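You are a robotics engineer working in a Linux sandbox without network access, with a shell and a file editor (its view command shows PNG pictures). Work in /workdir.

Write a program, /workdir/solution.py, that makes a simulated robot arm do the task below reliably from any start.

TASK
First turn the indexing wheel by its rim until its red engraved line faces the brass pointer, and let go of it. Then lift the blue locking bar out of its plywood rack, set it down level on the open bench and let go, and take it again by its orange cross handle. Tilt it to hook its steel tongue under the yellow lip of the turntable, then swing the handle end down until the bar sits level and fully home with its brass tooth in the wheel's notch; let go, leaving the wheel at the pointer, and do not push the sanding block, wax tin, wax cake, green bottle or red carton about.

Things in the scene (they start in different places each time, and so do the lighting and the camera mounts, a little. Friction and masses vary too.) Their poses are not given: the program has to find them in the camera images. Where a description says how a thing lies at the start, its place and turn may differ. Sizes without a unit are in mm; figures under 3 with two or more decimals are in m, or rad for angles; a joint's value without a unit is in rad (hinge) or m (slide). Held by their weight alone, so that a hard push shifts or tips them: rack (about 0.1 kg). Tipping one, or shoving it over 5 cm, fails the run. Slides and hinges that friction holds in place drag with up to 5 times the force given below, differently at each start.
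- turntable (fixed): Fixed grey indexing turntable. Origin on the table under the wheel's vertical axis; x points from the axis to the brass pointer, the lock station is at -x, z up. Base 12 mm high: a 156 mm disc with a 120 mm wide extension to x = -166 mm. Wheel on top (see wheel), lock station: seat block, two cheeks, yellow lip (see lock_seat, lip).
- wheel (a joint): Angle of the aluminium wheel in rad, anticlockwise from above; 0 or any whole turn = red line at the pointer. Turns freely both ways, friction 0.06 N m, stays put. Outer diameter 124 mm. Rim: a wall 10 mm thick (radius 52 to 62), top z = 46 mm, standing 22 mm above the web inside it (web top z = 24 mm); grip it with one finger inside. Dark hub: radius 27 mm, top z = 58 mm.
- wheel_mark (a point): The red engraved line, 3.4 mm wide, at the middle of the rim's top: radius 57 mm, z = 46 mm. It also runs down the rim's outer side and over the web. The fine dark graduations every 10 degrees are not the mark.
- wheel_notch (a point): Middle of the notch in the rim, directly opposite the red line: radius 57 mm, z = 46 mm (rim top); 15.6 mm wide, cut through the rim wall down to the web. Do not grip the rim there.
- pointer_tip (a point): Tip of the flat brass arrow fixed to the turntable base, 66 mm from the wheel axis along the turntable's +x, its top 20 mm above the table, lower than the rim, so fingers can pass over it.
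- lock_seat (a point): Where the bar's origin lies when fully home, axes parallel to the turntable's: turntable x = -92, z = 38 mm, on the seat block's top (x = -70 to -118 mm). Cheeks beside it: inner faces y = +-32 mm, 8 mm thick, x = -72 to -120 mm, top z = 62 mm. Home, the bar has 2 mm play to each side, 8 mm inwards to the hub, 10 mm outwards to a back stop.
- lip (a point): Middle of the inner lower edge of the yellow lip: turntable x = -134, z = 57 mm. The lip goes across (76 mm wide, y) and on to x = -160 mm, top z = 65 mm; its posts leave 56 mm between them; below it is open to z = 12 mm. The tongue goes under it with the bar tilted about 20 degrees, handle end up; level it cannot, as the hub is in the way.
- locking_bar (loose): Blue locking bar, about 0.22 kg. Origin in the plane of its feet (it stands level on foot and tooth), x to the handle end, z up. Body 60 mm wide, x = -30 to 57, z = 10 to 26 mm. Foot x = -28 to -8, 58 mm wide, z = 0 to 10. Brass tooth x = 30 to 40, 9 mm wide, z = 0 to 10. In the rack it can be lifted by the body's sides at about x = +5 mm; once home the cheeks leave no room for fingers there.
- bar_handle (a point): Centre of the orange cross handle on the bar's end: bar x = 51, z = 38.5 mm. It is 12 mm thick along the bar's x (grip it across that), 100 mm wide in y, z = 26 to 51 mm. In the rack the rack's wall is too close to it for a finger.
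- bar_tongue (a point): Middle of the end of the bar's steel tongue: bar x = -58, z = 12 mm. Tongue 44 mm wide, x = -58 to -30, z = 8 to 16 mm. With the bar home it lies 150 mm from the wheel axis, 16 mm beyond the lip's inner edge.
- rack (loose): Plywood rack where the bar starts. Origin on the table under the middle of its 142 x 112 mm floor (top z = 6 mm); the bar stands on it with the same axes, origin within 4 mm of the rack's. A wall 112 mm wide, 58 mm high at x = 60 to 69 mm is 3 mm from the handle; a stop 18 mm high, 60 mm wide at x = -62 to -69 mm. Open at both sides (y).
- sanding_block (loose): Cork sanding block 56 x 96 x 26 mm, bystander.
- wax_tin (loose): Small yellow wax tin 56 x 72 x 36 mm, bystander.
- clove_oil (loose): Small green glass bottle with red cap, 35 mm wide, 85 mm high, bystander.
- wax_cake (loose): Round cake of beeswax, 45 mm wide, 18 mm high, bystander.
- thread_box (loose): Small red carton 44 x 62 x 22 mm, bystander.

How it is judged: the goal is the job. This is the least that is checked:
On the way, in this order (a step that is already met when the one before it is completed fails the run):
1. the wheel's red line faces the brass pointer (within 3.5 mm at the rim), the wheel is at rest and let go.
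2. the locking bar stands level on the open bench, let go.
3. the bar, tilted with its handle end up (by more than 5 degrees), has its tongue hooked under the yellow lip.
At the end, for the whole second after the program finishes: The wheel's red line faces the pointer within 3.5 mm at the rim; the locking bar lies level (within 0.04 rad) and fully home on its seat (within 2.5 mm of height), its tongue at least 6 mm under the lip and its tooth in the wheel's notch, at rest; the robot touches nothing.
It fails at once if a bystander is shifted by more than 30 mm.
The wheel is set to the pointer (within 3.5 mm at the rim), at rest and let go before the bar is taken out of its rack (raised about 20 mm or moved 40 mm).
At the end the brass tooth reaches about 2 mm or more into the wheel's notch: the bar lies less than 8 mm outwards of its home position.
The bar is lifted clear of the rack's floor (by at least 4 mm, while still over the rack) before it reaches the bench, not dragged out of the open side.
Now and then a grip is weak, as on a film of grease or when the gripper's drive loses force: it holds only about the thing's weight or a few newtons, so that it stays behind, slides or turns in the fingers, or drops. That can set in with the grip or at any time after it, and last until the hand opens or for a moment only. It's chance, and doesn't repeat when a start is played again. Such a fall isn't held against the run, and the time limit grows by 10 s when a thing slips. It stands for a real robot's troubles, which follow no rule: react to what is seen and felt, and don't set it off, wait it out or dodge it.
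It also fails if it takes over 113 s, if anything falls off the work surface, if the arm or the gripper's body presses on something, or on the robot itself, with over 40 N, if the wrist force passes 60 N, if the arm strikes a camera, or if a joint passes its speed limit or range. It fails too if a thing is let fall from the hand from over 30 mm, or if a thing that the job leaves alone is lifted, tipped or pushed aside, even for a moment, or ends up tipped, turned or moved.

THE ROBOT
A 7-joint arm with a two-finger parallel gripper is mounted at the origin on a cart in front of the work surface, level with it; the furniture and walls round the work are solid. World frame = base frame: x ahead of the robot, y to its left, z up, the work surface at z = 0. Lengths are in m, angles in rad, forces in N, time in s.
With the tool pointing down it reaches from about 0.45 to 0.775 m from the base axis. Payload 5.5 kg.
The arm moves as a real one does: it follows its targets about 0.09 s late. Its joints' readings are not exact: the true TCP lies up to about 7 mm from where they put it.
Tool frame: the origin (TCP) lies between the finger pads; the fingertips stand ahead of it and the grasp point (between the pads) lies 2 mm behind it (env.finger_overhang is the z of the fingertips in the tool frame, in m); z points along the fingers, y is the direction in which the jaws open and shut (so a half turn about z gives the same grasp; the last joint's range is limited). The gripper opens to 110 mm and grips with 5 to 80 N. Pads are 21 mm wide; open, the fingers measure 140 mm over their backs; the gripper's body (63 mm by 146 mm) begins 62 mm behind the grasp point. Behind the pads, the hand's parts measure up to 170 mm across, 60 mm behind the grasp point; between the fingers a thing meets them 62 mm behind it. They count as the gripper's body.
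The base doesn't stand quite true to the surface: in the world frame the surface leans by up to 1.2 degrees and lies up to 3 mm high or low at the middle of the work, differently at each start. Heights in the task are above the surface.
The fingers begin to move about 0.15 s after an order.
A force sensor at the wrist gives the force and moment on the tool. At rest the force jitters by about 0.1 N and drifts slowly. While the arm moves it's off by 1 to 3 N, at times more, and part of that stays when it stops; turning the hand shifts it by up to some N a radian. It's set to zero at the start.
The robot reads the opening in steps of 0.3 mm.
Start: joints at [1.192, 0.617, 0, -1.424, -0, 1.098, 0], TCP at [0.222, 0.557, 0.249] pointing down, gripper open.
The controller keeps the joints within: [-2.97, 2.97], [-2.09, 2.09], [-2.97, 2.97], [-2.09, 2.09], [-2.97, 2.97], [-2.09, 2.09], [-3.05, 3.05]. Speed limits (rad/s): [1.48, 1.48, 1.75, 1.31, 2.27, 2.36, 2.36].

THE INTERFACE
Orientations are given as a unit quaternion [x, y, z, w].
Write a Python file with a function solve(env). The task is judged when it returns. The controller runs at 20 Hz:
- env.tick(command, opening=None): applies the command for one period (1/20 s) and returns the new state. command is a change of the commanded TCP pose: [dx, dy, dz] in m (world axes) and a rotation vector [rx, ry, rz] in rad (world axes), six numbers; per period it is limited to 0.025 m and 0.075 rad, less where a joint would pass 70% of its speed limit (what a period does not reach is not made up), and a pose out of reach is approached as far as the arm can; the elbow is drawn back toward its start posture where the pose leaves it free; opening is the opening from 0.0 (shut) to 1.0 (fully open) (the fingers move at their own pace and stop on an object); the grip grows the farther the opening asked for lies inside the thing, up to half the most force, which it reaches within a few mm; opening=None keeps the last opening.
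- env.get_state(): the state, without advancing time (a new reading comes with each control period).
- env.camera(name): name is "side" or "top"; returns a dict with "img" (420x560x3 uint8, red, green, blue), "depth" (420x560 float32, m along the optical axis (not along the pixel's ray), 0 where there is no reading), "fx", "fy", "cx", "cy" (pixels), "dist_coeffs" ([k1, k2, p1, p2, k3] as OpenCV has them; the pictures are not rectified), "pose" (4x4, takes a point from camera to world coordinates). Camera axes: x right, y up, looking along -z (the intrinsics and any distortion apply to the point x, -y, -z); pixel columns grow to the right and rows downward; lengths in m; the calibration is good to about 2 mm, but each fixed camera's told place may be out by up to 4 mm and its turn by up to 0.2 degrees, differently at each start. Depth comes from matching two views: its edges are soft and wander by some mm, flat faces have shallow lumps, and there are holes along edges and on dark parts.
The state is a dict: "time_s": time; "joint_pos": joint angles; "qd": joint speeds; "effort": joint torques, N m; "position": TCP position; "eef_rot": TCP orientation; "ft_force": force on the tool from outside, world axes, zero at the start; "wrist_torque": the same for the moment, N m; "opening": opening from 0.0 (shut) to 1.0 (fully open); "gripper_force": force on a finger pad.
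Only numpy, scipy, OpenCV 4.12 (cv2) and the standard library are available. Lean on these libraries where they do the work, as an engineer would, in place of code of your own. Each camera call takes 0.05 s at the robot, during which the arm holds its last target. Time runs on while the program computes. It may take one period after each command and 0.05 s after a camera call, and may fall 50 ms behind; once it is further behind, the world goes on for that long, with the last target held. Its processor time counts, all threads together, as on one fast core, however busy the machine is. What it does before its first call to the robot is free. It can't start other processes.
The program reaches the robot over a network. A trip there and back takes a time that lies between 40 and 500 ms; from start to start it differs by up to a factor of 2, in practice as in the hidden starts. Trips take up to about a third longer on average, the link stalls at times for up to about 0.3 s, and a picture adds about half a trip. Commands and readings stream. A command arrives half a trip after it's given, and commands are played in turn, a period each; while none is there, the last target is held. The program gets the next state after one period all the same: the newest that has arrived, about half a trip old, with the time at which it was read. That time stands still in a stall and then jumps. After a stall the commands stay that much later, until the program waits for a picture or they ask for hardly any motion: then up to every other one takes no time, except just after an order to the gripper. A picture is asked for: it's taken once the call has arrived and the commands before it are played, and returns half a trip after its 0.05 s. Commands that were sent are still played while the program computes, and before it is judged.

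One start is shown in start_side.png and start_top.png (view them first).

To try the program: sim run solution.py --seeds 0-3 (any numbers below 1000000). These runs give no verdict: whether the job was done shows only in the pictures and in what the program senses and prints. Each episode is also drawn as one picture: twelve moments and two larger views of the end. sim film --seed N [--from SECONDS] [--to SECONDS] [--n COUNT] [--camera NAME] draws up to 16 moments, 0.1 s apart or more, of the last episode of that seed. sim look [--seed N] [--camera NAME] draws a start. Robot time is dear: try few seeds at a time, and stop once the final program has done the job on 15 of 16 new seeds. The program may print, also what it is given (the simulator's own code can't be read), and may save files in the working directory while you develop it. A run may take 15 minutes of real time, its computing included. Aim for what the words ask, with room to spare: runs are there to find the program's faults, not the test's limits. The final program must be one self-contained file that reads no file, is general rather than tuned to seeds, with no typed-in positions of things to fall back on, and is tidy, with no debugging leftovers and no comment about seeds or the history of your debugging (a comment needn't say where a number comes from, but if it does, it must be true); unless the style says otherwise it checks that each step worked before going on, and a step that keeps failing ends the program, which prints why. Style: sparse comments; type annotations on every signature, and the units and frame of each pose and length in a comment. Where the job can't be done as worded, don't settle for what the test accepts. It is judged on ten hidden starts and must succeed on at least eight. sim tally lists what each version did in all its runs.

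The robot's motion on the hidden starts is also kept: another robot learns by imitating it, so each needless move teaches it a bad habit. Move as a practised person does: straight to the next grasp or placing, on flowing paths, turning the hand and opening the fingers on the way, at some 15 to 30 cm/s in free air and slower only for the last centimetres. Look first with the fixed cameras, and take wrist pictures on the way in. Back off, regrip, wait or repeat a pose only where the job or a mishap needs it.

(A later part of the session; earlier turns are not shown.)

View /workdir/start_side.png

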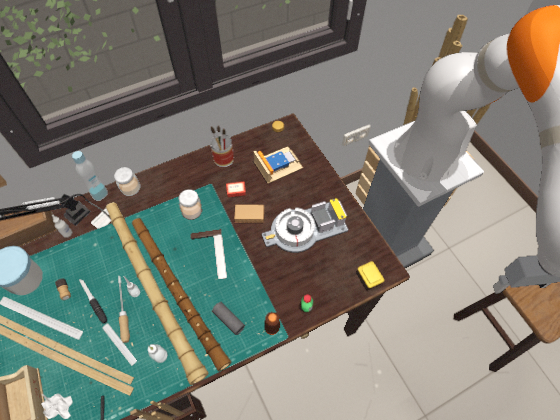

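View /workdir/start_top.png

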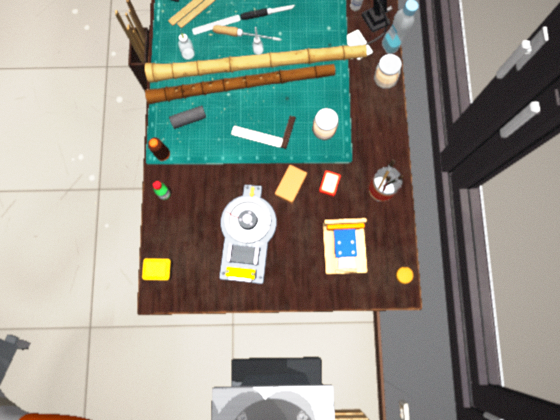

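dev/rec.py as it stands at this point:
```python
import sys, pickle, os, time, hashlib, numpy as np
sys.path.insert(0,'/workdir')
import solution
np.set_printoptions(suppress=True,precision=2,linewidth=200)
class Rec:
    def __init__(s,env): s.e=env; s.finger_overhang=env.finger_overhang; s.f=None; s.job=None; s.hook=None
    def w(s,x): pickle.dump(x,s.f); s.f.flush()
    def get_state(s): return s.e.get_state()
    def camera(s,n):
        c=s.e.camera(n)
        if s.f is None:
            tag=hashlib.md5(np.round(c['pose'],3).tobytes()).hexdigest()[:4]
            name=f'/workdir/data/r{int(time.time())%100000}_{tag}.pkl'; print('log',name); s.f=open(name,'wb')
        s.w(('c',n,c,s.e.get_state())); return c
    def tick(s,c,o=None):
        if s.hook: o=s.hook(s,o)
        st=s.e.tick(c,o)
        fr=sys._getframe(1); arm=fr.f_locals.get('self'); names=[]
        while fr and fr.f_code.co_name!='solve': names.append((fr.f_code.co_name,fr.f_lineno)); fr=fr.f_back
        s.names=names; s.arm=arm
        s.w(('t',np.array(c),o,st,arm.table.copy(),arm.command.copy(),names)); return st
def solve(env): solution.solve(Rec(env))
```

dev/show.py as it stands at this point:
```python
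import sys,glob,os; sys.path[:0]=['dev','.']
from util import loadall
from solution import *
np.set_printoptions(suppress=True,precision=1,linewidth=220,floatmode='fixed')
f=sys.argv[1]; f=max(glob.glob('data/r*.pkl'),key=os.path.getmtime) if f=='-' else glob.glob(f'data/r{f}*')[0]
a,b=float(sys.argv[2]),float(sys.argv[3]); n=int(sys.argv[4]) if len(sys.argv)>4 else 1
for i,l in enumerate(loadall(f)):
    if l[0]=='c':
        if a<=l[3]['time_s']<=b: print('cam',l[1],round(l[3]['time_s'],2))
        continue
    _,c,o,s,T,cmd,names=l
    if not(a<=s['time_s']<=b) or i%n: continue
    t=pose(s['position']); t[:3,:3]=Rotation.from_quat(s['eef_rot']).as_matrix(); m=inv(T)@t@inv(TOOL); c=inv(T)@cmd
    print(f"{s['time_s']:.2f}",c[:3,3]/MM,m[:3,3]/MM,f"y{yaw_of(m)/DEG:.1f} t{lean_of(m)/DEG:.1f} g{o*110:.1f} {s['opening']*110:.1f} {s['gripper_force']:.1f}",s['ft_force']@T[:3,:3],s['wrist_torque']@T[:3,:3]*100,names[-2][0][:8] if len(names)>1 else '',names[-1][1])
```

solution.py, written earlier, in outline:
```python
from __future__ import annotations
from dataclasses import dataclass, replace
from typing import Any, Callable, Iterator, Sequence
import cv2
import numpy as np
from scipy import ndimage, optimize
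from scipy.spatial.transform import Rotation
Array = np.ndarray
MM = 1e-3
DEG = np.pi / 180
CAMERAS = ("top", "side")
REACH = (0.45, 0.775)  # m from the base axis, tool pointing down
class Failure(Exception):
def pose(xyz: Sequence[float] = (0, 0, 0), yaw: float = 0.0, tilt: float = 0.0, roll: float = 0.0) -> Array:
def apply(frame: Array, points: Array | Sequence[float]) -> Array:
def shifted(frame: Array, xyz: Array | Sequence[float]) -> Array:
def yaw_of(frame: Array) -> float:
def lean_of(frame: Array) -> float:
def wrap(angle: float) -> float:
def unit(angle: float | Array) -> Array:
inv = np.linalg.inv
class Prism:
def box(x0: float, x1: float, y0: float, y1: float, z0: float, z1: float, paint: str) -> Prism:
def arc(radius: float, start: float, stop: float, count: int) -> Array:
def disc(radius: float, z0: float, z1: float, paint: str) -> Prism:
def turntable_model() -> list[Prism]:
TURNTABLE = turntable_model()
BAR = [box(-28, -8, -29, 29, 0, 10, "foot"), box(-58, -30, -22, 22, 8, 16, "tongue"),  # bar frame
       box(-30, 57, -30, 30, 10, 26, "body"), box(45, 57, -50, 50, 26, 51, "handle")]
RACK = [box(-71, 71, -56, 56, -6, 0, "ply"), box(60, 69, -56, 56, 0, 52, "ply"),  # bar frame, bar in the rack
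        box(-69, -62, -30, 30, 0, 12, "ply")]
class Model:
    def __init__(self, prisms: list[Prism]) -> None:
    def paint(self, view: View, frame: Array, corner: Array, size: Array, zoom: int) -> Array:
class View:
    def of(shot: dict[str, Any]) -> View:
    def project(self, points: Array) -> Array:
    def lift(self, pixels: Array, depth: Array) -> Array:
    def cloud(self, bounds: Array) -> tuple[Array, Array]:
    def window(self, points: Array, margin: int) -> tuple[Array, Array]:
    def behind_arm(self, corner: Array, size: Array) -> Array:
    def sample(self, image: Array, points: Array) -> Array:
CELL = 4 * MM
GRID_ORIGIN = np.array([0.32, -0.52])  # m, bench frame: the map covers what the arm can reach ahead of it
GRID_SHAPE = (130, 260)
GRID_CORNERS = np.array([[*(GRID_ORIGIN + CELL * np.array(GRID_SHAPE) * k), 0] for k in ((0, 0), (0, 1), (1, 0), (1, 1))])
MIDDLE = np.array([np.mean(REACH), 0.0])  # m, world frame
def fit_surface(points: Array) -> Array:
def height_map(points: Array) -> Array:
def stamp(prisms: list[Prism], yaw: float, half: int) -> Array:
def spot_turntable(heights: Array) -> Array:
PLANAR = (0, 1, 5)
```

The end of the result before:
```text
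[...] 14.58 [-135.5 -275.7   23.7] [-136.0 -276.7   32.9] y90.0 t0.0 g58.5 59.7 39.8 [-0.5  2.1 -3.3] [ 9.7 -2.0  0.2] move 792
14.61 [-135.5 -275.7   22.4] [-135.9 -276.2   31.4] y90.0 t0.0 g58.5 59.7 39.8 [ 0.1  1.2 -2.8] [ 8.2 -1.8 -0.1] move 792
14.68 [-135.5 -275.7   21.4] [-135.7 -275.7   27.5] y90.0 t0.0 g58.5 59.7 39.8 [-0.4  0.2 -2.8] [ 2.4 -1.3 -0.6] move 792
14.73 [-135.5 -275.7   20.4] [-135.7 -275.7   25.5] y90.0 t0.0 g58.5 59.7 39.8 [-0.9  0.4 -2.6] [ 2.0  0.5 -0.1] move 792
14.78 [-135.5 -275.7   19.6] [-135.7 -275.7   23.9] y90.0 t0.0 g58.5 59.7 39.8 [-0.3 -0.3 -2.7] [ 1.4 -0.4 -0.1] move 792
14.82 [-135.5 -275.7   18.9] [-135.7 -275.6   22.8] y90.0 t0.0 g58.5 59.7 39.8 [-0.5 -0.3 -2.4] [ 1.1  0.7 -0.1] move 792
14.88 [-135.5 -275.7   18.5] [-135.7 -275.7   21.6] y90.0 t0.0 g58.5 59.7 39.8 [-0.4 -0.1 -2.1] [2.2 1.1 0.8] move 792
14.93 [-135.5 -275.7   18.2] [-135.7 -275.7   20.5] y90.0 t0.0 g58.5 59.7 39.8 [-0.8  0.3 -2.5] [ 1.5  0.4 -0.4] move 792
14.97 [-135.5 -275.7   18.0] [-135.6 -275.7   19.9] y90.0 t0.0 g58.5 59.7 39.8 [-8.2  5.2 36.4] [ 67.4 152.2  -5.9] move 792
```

```bash
cd /workdir; cat > dev/exp2.py <<'EOF'
import sys; sys.path[:0]=['/workdir','/workdir/dev']
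import rec, solution
from solution import *
def solve(env):
    job=Job(rec.Rec(env)); arm=job.arm
    job.turn_wheel(job.scene.wheel,True)
    hand=arm.nearer_grasp(job.bar@BODY_GRASP); hover=raised(hand,55*MM)
    arm.move(job.exit+job.route(job.exit[0][0],hover,80*MM)); arm.release(80*MM)
    print([read_wheel([v])/DEG for v in job.look('side','top')])
    arm.move([(hand,.06)])
    for g in [62,60.5,60.2,60.1,60,59.9,59.8,59.7,59.6,59.5,59.4,59.2,59,58.5,57,59,59.4,59.6,59.8,59.9,60,60.1,60.2,60.5]:
        arm.gap=g*MM; F=[]
        for i in range(14): arm.step(); F.append(arm.state['gripper_force'])
        print(g,round(arm.width/MM,2),np.round(F[5:],1))
    arm.release(70*MM)
EOF
sim run dev/exp2.py --seeds 2
```

```text
seed 2: ran (33.01 s, 0.67 s of it while the program computed)
  peaks (forces smoothed over 0.04 s; joint_speed as a share of its limit): {'wrist_N': 33.3, 'joint_speed': 0.52}
  printed:
    log /workdir/data/r15582_acb1.pkl
    hand [6.   8.44 3.2 ]
    axis [-2.17 -0.14  0.  ]
    [np.float64(0.7422475276646414), np.float64(0.5458247177138352)]
    62 62.2 [0.  0.  0.  0.  0.  0.4 0.3 0.3 0.3]
    60.5 60.64 [0.3 0.3 0.3 0.5 0.3 0.3 0.3 0.3 0.3]
    60.2 60.33 [0.3 0.3 0.3 0.3 0.3 0.3 0.3 0.3 0.3]
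    60.1 60.02 [0.3 0.3 0.3 0.3 0.3 0.3 0.3 0.3 0.3]
    60 60.02 [0.3 0.3 0.3 0.3 0.3 0.3 0.3 0.3 0.3]
    59.9 60.02 [0.3 0.3 0.3 0.3 0.3 0.3 0.3 0.3 0.3]
    59.8 59.7 [0.3 0.3 0.3 0.3 0.3 0.3 0.3 0.3 0.3]
    59.7 59.7 [0.3 0.3 0.3 0.5 1.8 2.  2.1 2.1 2.1]
    59.6 59.7 [2.1 2.1 2.1 3.8 5.  5.  5.  5.  5. ]
    59.5 59.7 [5.  5.  5.  7.2 8.3 8.3 8.3 8.3 8.3]
    59.4 59.7 [ 8.3  8.3  8.3 10.7 11.5 11.7 11.7 11.7 11.7]
    59.2 59.7 [11.7 11.7 11.7 16.8 18.2 18.6 18.6 18.6 18.6]
    59 59.7 [18.6 18.6 18.6 24.  25.6 25.7 25.7 25.7 25.7]
    58.5 59.39 [25.7 25.7 25.7 34.5 40.  40.  40.  40.  40. ]
    57 59.39 [40. 40. 40. 40. 40. 40. 40. 40. 40.]
    59 59.7 [40.  40.  32.8 25.8 25.7 25.7 25.7 25.7 25.7]
    59.4 59.7 [25.7 25.7 25.7 18.9 11.8 11.7 11.7 11.7 11.7]
    59.6 59.7 [11.7 11.7 11.7  7.   5.1  5.   5.   5.   5. ]
    59.8 59.7 [5.  5.  5.  1.  0.2 0.1 0.1 0.1 0.1]
    59.9 60.02 [0.1 0.1 0.1 0.  0.  0.  0.  0.  0. ]
    60 60.02 [0. 0. 0. 0. 0. 0. 0. 0. 0.]
    60.1 60.02 [0. 0. 0. 0. 0. 0. 0. 0. 0.]
    60.2 60.33 [0. 0. 0. 0. 0. 0. 0. 0. 0.]
    60.5 60.64 [0. 0. 0. 0. 0. 0. 0. 0. 0.]
seed 2 drawn, picture: /workdir/pics/film_10_2.png
1 run
```

```bash
cd /workdir; python3 dev/show.py - 5.2 11 2 | cut -c1-150
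```

```text
5.21 [63.2  3.9 81.2] [66.5  8.4 97.9] y-180.0 t0.0 g23.0 23.1 0.0 [ 0.2 -0.2  0.6] [-0.9  1.5 -0.9] move 735
5.31 [61.0  1.6 71.6] [66.1  7.8 95.7] y-180.0 t0.0 g23.0 23.1 0.0 [-0.1  0.7  0.2] [ 0.3  1.2 -0.2] move 735
5.42 [58.9  0.3 64.3] [64.9  6.2 89.6] y-180.0 t0.0 g23.0 23.1 0.0 [-0.9  0.8  1.1] [-0.2  0.8 -0.1] move 735
5.50 [57.4  0.0 59.0] [63.5  4.2 82.4] y-180.0 t0.0 g23.0 23.1 0.0 [-1.2 -0.5  0.1] [-1.6  0.6  0.2] move 735
5.62 [56.6 -0.0 54.1] [60.9  1.6 71.5] y180.0 t0.0 g23.0 23.1 0.0 [-0.1 -0.3 -0.2] [-3.8  2.4  0.3] move 735
5.72 [56.5 -0.0 49.6] [58.9  0.4 64.3] y180.0 t0.0 g23.0 23.1 0.0 [ 0.6 -0.6  0.1] [-3.0  2.2  0.9] move 735
5.78 [56.5 -0.0 46.5] [57.8  0.1 60.5] y180.0 t0.0 g23.0 23.1 0.0 [-0.2 -0.1  0.4] [-2.1  3.7  0.1] move 735
5.89 [56.5 -0.0 45.2] [56.8  0.1 55.2] y-180.0 t0.0 g23.0 23.1 0.0 [ 0.5 -0.8  0.3] [-1.3  3.2  0.4] move 735
6.02 [56.5 -0.0 45.0] [56.5 -0.0 49.6] y180.0 t0.0 g9.0 23.1 0.0 [-0.2 -0.0 -0.5] [-1.1  1.4  0.4] follow 757
6.11 [56.5 -0.0 45.0] [56.5 -0.0 46.8] y180.0 t0.0 g9.0 23.1 0.0 [-0.0  0.0 -0.4] [-1.4  2.2  0.7] follow 757
6.22 [56.5 -0.0 45.0] [56.4 -0.0 45.3] y180.0 t0.0 g9.0 23.1 0.0 [ 0.3 -0.2 -0.2] [-0.9  1.9  0.2] follow 757
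6.32 [56.5 -0.0 45.0] [56.5  0.0 45.0] y-180.0 t0.0 g9.0 23.1 0.0 [ 0.2 -0.3  0.0] [-1.3  1.9 -0.0] follow 757
6.42 [56.5 -0.0 45.0] [56.5 -0.0 45.0] y-180.0 t0.0 g9.0 18.1 0.0 [ 0.4 -0.2 -0.0] [-1.9  1.9 -0.0] follow 757
6.52 [56.5 -0.0 45.0] [54.9  0.0 44.8] y-180.0 t0.3 g9.0 10.3 32.2 [-21.7   0.2  16.3] [  8.5 448.9  -9.6] follow 757
6.62 [55.7 -0.0 45.0] [54.9  0.1 44.8] y-180.0 t0.3 g9.0 10.3 38.5 [-21.9  -0.5  13.5] [ -2.5 445.9  -9.8] follow 757
6.72 [54.9 -0.0 45.0] [54.9  0.1 44.8] y-180.0 t0.3 g9.0 10.3 38.5 [-21.8  -0.3  13.7] [ -1.6 446.3  -8.5] follow 762
6.81 [54.5 -0.7 45.0] [54.8  0.1 44.8] y-180.0 t0.2 g9.0 10.3 38.6 [-18.7  -0.4  11.9] [  0.1 392.0  -8.4] follow 762
6.91 [54.4 -2.4 45.0] [54.7  0.2 44.8] y-180.0 t0.2 g9.0 10.3 38.7 [-10.6   1.3   5.1] [ 26.8 228.2  -8.3] follow 762
7.02 [54.3 -4.9 45.0] [54.5  0.1 44.9] y179.9 t0.0 g9.0 10.3 38.8 [-0.2  3.1 -3.0] [55.4 33.1 -4.1] follow 762
7.12 [53.8 -8.4 45.0] [54.5 -0.7 44.9] y179.1 t0.0 g9.0 10.3 38.9 [ 2.5  3.3 -4.5] [52.6 -6.5 -4.3] follow 762
7.22 [ 53.0 -12.8  45.0] [54.4 -2.4 44.9] y177.4 t0.0 g9.0 10.3 38.9 [ 2.1  3.3 -4.4] [ 53.0 -12.8  -4.5] follow 762
7.30 [ 51.8 -17.4  45.0] [54.3 -4.5 44.9] y175.2 t0.0 g9.0 10.3 38.9 [ 2.7  2.9 -3.4] [ 51.8 -12.7  -3.2] follow 762
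7.42 [ 50.1 -21.8  45.0] [53.7 -8.5 44.9] y171.1 t0.0 g9.0 10.3 38.9 [ 2.1  2.2 -4.1] [49.5 -2.3 -3.2] follow 762
7.50 [ 48.1 -25.9  45.0] [ 53.0 -12.1  44.9] y167.4 t0.0 g9.0 10.3 38.8 [ 2.0  2.8 -3.3] [49.5  1.5 -1.6] follow 762
7.61 [ 45.8 -29.9  45.0] [ 51.7 -17.0  44.9] y162.3 t0.0 g9.0 10.3 38.8 [ 1.8  2.3 -0.4] [48.9  8.9 -2.7] follow 762
7.72 [ 43.1 -33.7  45.0] [ 50.0 -21.7  45.0] y157.2 t0.0 g9.0 10.3 38.8 [ 0.8  1.9 -2.0] [43.9 10.3 -0.4] follow 762
7.79 [ 40.1 -37.3  45.0] [ 48.5 -24.9  45.0] y153.6 t0.0 g9.0 10.3 38.9 [ 0.2  1.9 -0.6] [31.4  5.8  1.5] follow 762
7.92 [ 36.8 -40.7  45.0] [ 45.7 -29.9  45.0] y147.6 t0.0 g9.0 10.3 39.0 [ 0.8 -0.5  1.0] [7.0 4.0 8.2] follow 762
8.01 [ 33.2 -43.8  45.0] [ 43.2 -33.5  45.0] y143.2 t0.0 g9.0 10.3 39.0 [ 0.8 -0.1  2.9] [-3.4  4.1  9.3] follow 762
8.10 [ 29.4 -46.6  45.0] [ 40.5 -36.8  45.1] y138.7 t0.0 g9.0 10.3 39.1 [ 2.0 -0.7  4.9] [-10.2   2.6  11.7] follow 762
8.20 [ 25.4 -49.1  45.0] [ 37.3 -40.2  45.1] y134.0 t0.0 g9.0 10.3 39.1 [ 1.1 -1.6  4.6] [-20.4   4.3  14.3] follow 762
8.32 [ 21.2 -51.2  45.0] [ 33.2 -43.9  45.2] y128.4 t0.0 g9.0 10.3 39.1 [ 0.5 -1.2  5.7] [-27.8   6.3  14.6] follow 762
8.40 [ 16.8 -53.0  45.0] [ 30.1 -46.3  45.2] y124.4 t0.0 g9.0 10.3 39.3 [ 1.2 -1.6  6.6] [-34.1   6.4  16.4] follow 762
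8.52 [ 12.3 -54.4  45.0] [ 25.4 -49.2  45.2] y118.8 t0.0 g9.0 10.3 39.3 [ 0.4 -3.0  8.6] [-41.8   9.0  17.3] follow 762
8.60 [  7.7 -55.4  45.0] [ 22.0 -51.0  45.2] y114.9 t0.0 g9.0 10.3 39.4 [ 0.9 -2.6  8.4] [-51.8  13.2  17.5] follow 762
8.72 [  3.1 -56.0  45.0] [ 16.9 -53.1  45.3] y109.3 t0.0 g9.0 10.3 39.4 [ 0.4 -3.4 10.2] [-66.3  18.1  19.4] follow 762
8.82 [ -1.6 -56.3  45.0] [ 12.4 -54.5  45.3] y104.5 t0.0 g9.0 10.3 39.5 [-0.1 -4.8 13.2] [-81.1  21.6  20.4] follow 762
8.92 [ -6.3 -56.2  45.0] [  7.9 -55.6  45.4] y99.8 t0.0 g9.0 10.3 39.7 [-1.3 -4.8 14.4] [-96.3  26.8  21.5] follow 762
9.02 [-10.9 -55.7  45.0] [  3.3 -56.3  45.4] y95.0 t0.0 g9.0 10.3 39.7 [-2.4 -6.1 17.0] [-114.2   34.8   23.5] follow 762
9.10 [-15.5 -54.8  45.0] [ -0.6 -56.5  45.4] y91.0 t0.0 g9.0 10.3 39.8 [-2.1 -7.1 18.5] [-131.8   44.2   23.1] follow 762
9.21 [-20.0 -53.5  45.0] [ -5.7 -56.5  45.4] y85.9 t0.0 g9.0 10.3 39.8 [-1.6 -7.2 19.1] [-152.1   57.1   22.8] follow 762
9.31 [-23.8 -52.2  45.0] [-10.4 -56.1  45.5] y81.1 t0.0 g9.0 10.3 39.9 [-2.8 -8.4 23.3] [-171.7   71.1   23.5] follow 762
9.42 [-26.5 -51.0  45.0] [-15.4 -55.1  45.5] y76.0 t0.0 g9.0 10.3 39.9 [-5.0 -9.2 25.8] [-193.9   88.4   22.9] follow 762
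9.51 [-28.4 -50.1  45.0] [-19.5 -54.0  45.5] y71.7 t0.0 g9.0 10.3 39.9 [ -5.7 -11.8  27.0] [-211.9  104.5   21.4] follow 762
9.60 [-29.4 -49.6  45.0] [-22.9 -52.8  45.5] y68.0 t0.0 g9.0 10.3 39.8 [ -5.2 -11.9  28.7] [-221.7  117.0   18.1] follow 762
9.62 [-29.6 -49.5  45.0] [-23.5 -52.6  45.5] y67.4 t0.0 g9.0 10.3 39.8 [ -6.4 -11.3  28.9] [-221.4  118.9   18.7] follow 764
9.81 [-29.6 -49.5  45.0] [-28.0 -50.6  45.6] y62.5 t0.0 g20.0 10.3 39.8 [ -6.5 -10.0  30.1] [-202.4  127.1   17.9] release 765
9.89 [-29.6 -49.5  45.0] [-28.6 -50.3  45.6] y61.7 t0.0 g20.0 10.3 39.8 [ -6.5 -10.1  31.0] [-211.0  127.3   15.3] release 765
10.01 [-29.6 -49.5  45.0] [-29.2 -50.0  45.6] y61.1 t0.0 g20.0 10.3 39.7 [-6.9 -9.5 31.6] [-200.2  127.2   16.3] release 765
10.12 [-27.5 -49.4  45.1] [-27.2 -49.8  45.6] y60.9 t0.0 g20.0 10.3 39.7 [-6.1 -9.1 30.5] [-187.9  122.6   16.1] step 647
10.19 [-27.5 -49.4  47.4] [-27.2 -49.8  45.6] y60.9 t0.0 g20.0 10.3 39.8 [-6.2 -8.9 30.5] [-183.2  122.1   16.6] step 647
10.30 [-27.5 -49.4  55.0] [-27.3 -49.5  45.3] y60.9 t0.0 g20.0 15.3 0.0 [ 0.8 -0.2 -0.3] [ 0.5 -4.9  0.2] step 647
10.42 [-27.1 -50.5  67.4] [-27.5 -49.4  45.0] y60.9 t0.0 g20.0 19.7 0.0 [-0.5 -0.2 -0.1] [-1.3  1.7  0.0] step 647
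10.50 [-24.5 -57.4  78.8] [-27.5 -49.4  45.5] y60.9 t0.0 g20.0 20.0 0.0 [-0.5 -0.3 -0.6] [-1.5  2.3  0.1] step 647
10.60 [-18.8 -73.1  84.6] [-27.6 -49.4  48.7] y60.9 t0.0 g20.0 20.0 0.0 [-0.5 -0.2 -1.5] [-2.5  2.1  0.5] step 647
10.72 [-10.8 -95.1  85.5] [-27.5 -49.6  58.8] y61.0 t0.0 g20.0 20.0 0.0 [-0.4  1.4 -0.8] [2.1 2.7 0.8] step 647
10.81 [  -2.1 -118.7   85.0] [-26.5 -51.9  69.9] y61.6 t0.0 g20.0 20.0 0.0 [-1.1  1.4  0.5] [ 9.1  5.0 -0.4] step 647
10.91 [   6.5 -142.4   84.5] [-23.1 -60.8  79.8] y63.8 t0.0 g20.0 20.0 0.0 [-1.0  1.3  2.4] [11.7  6.4 -1.0] step 647
```

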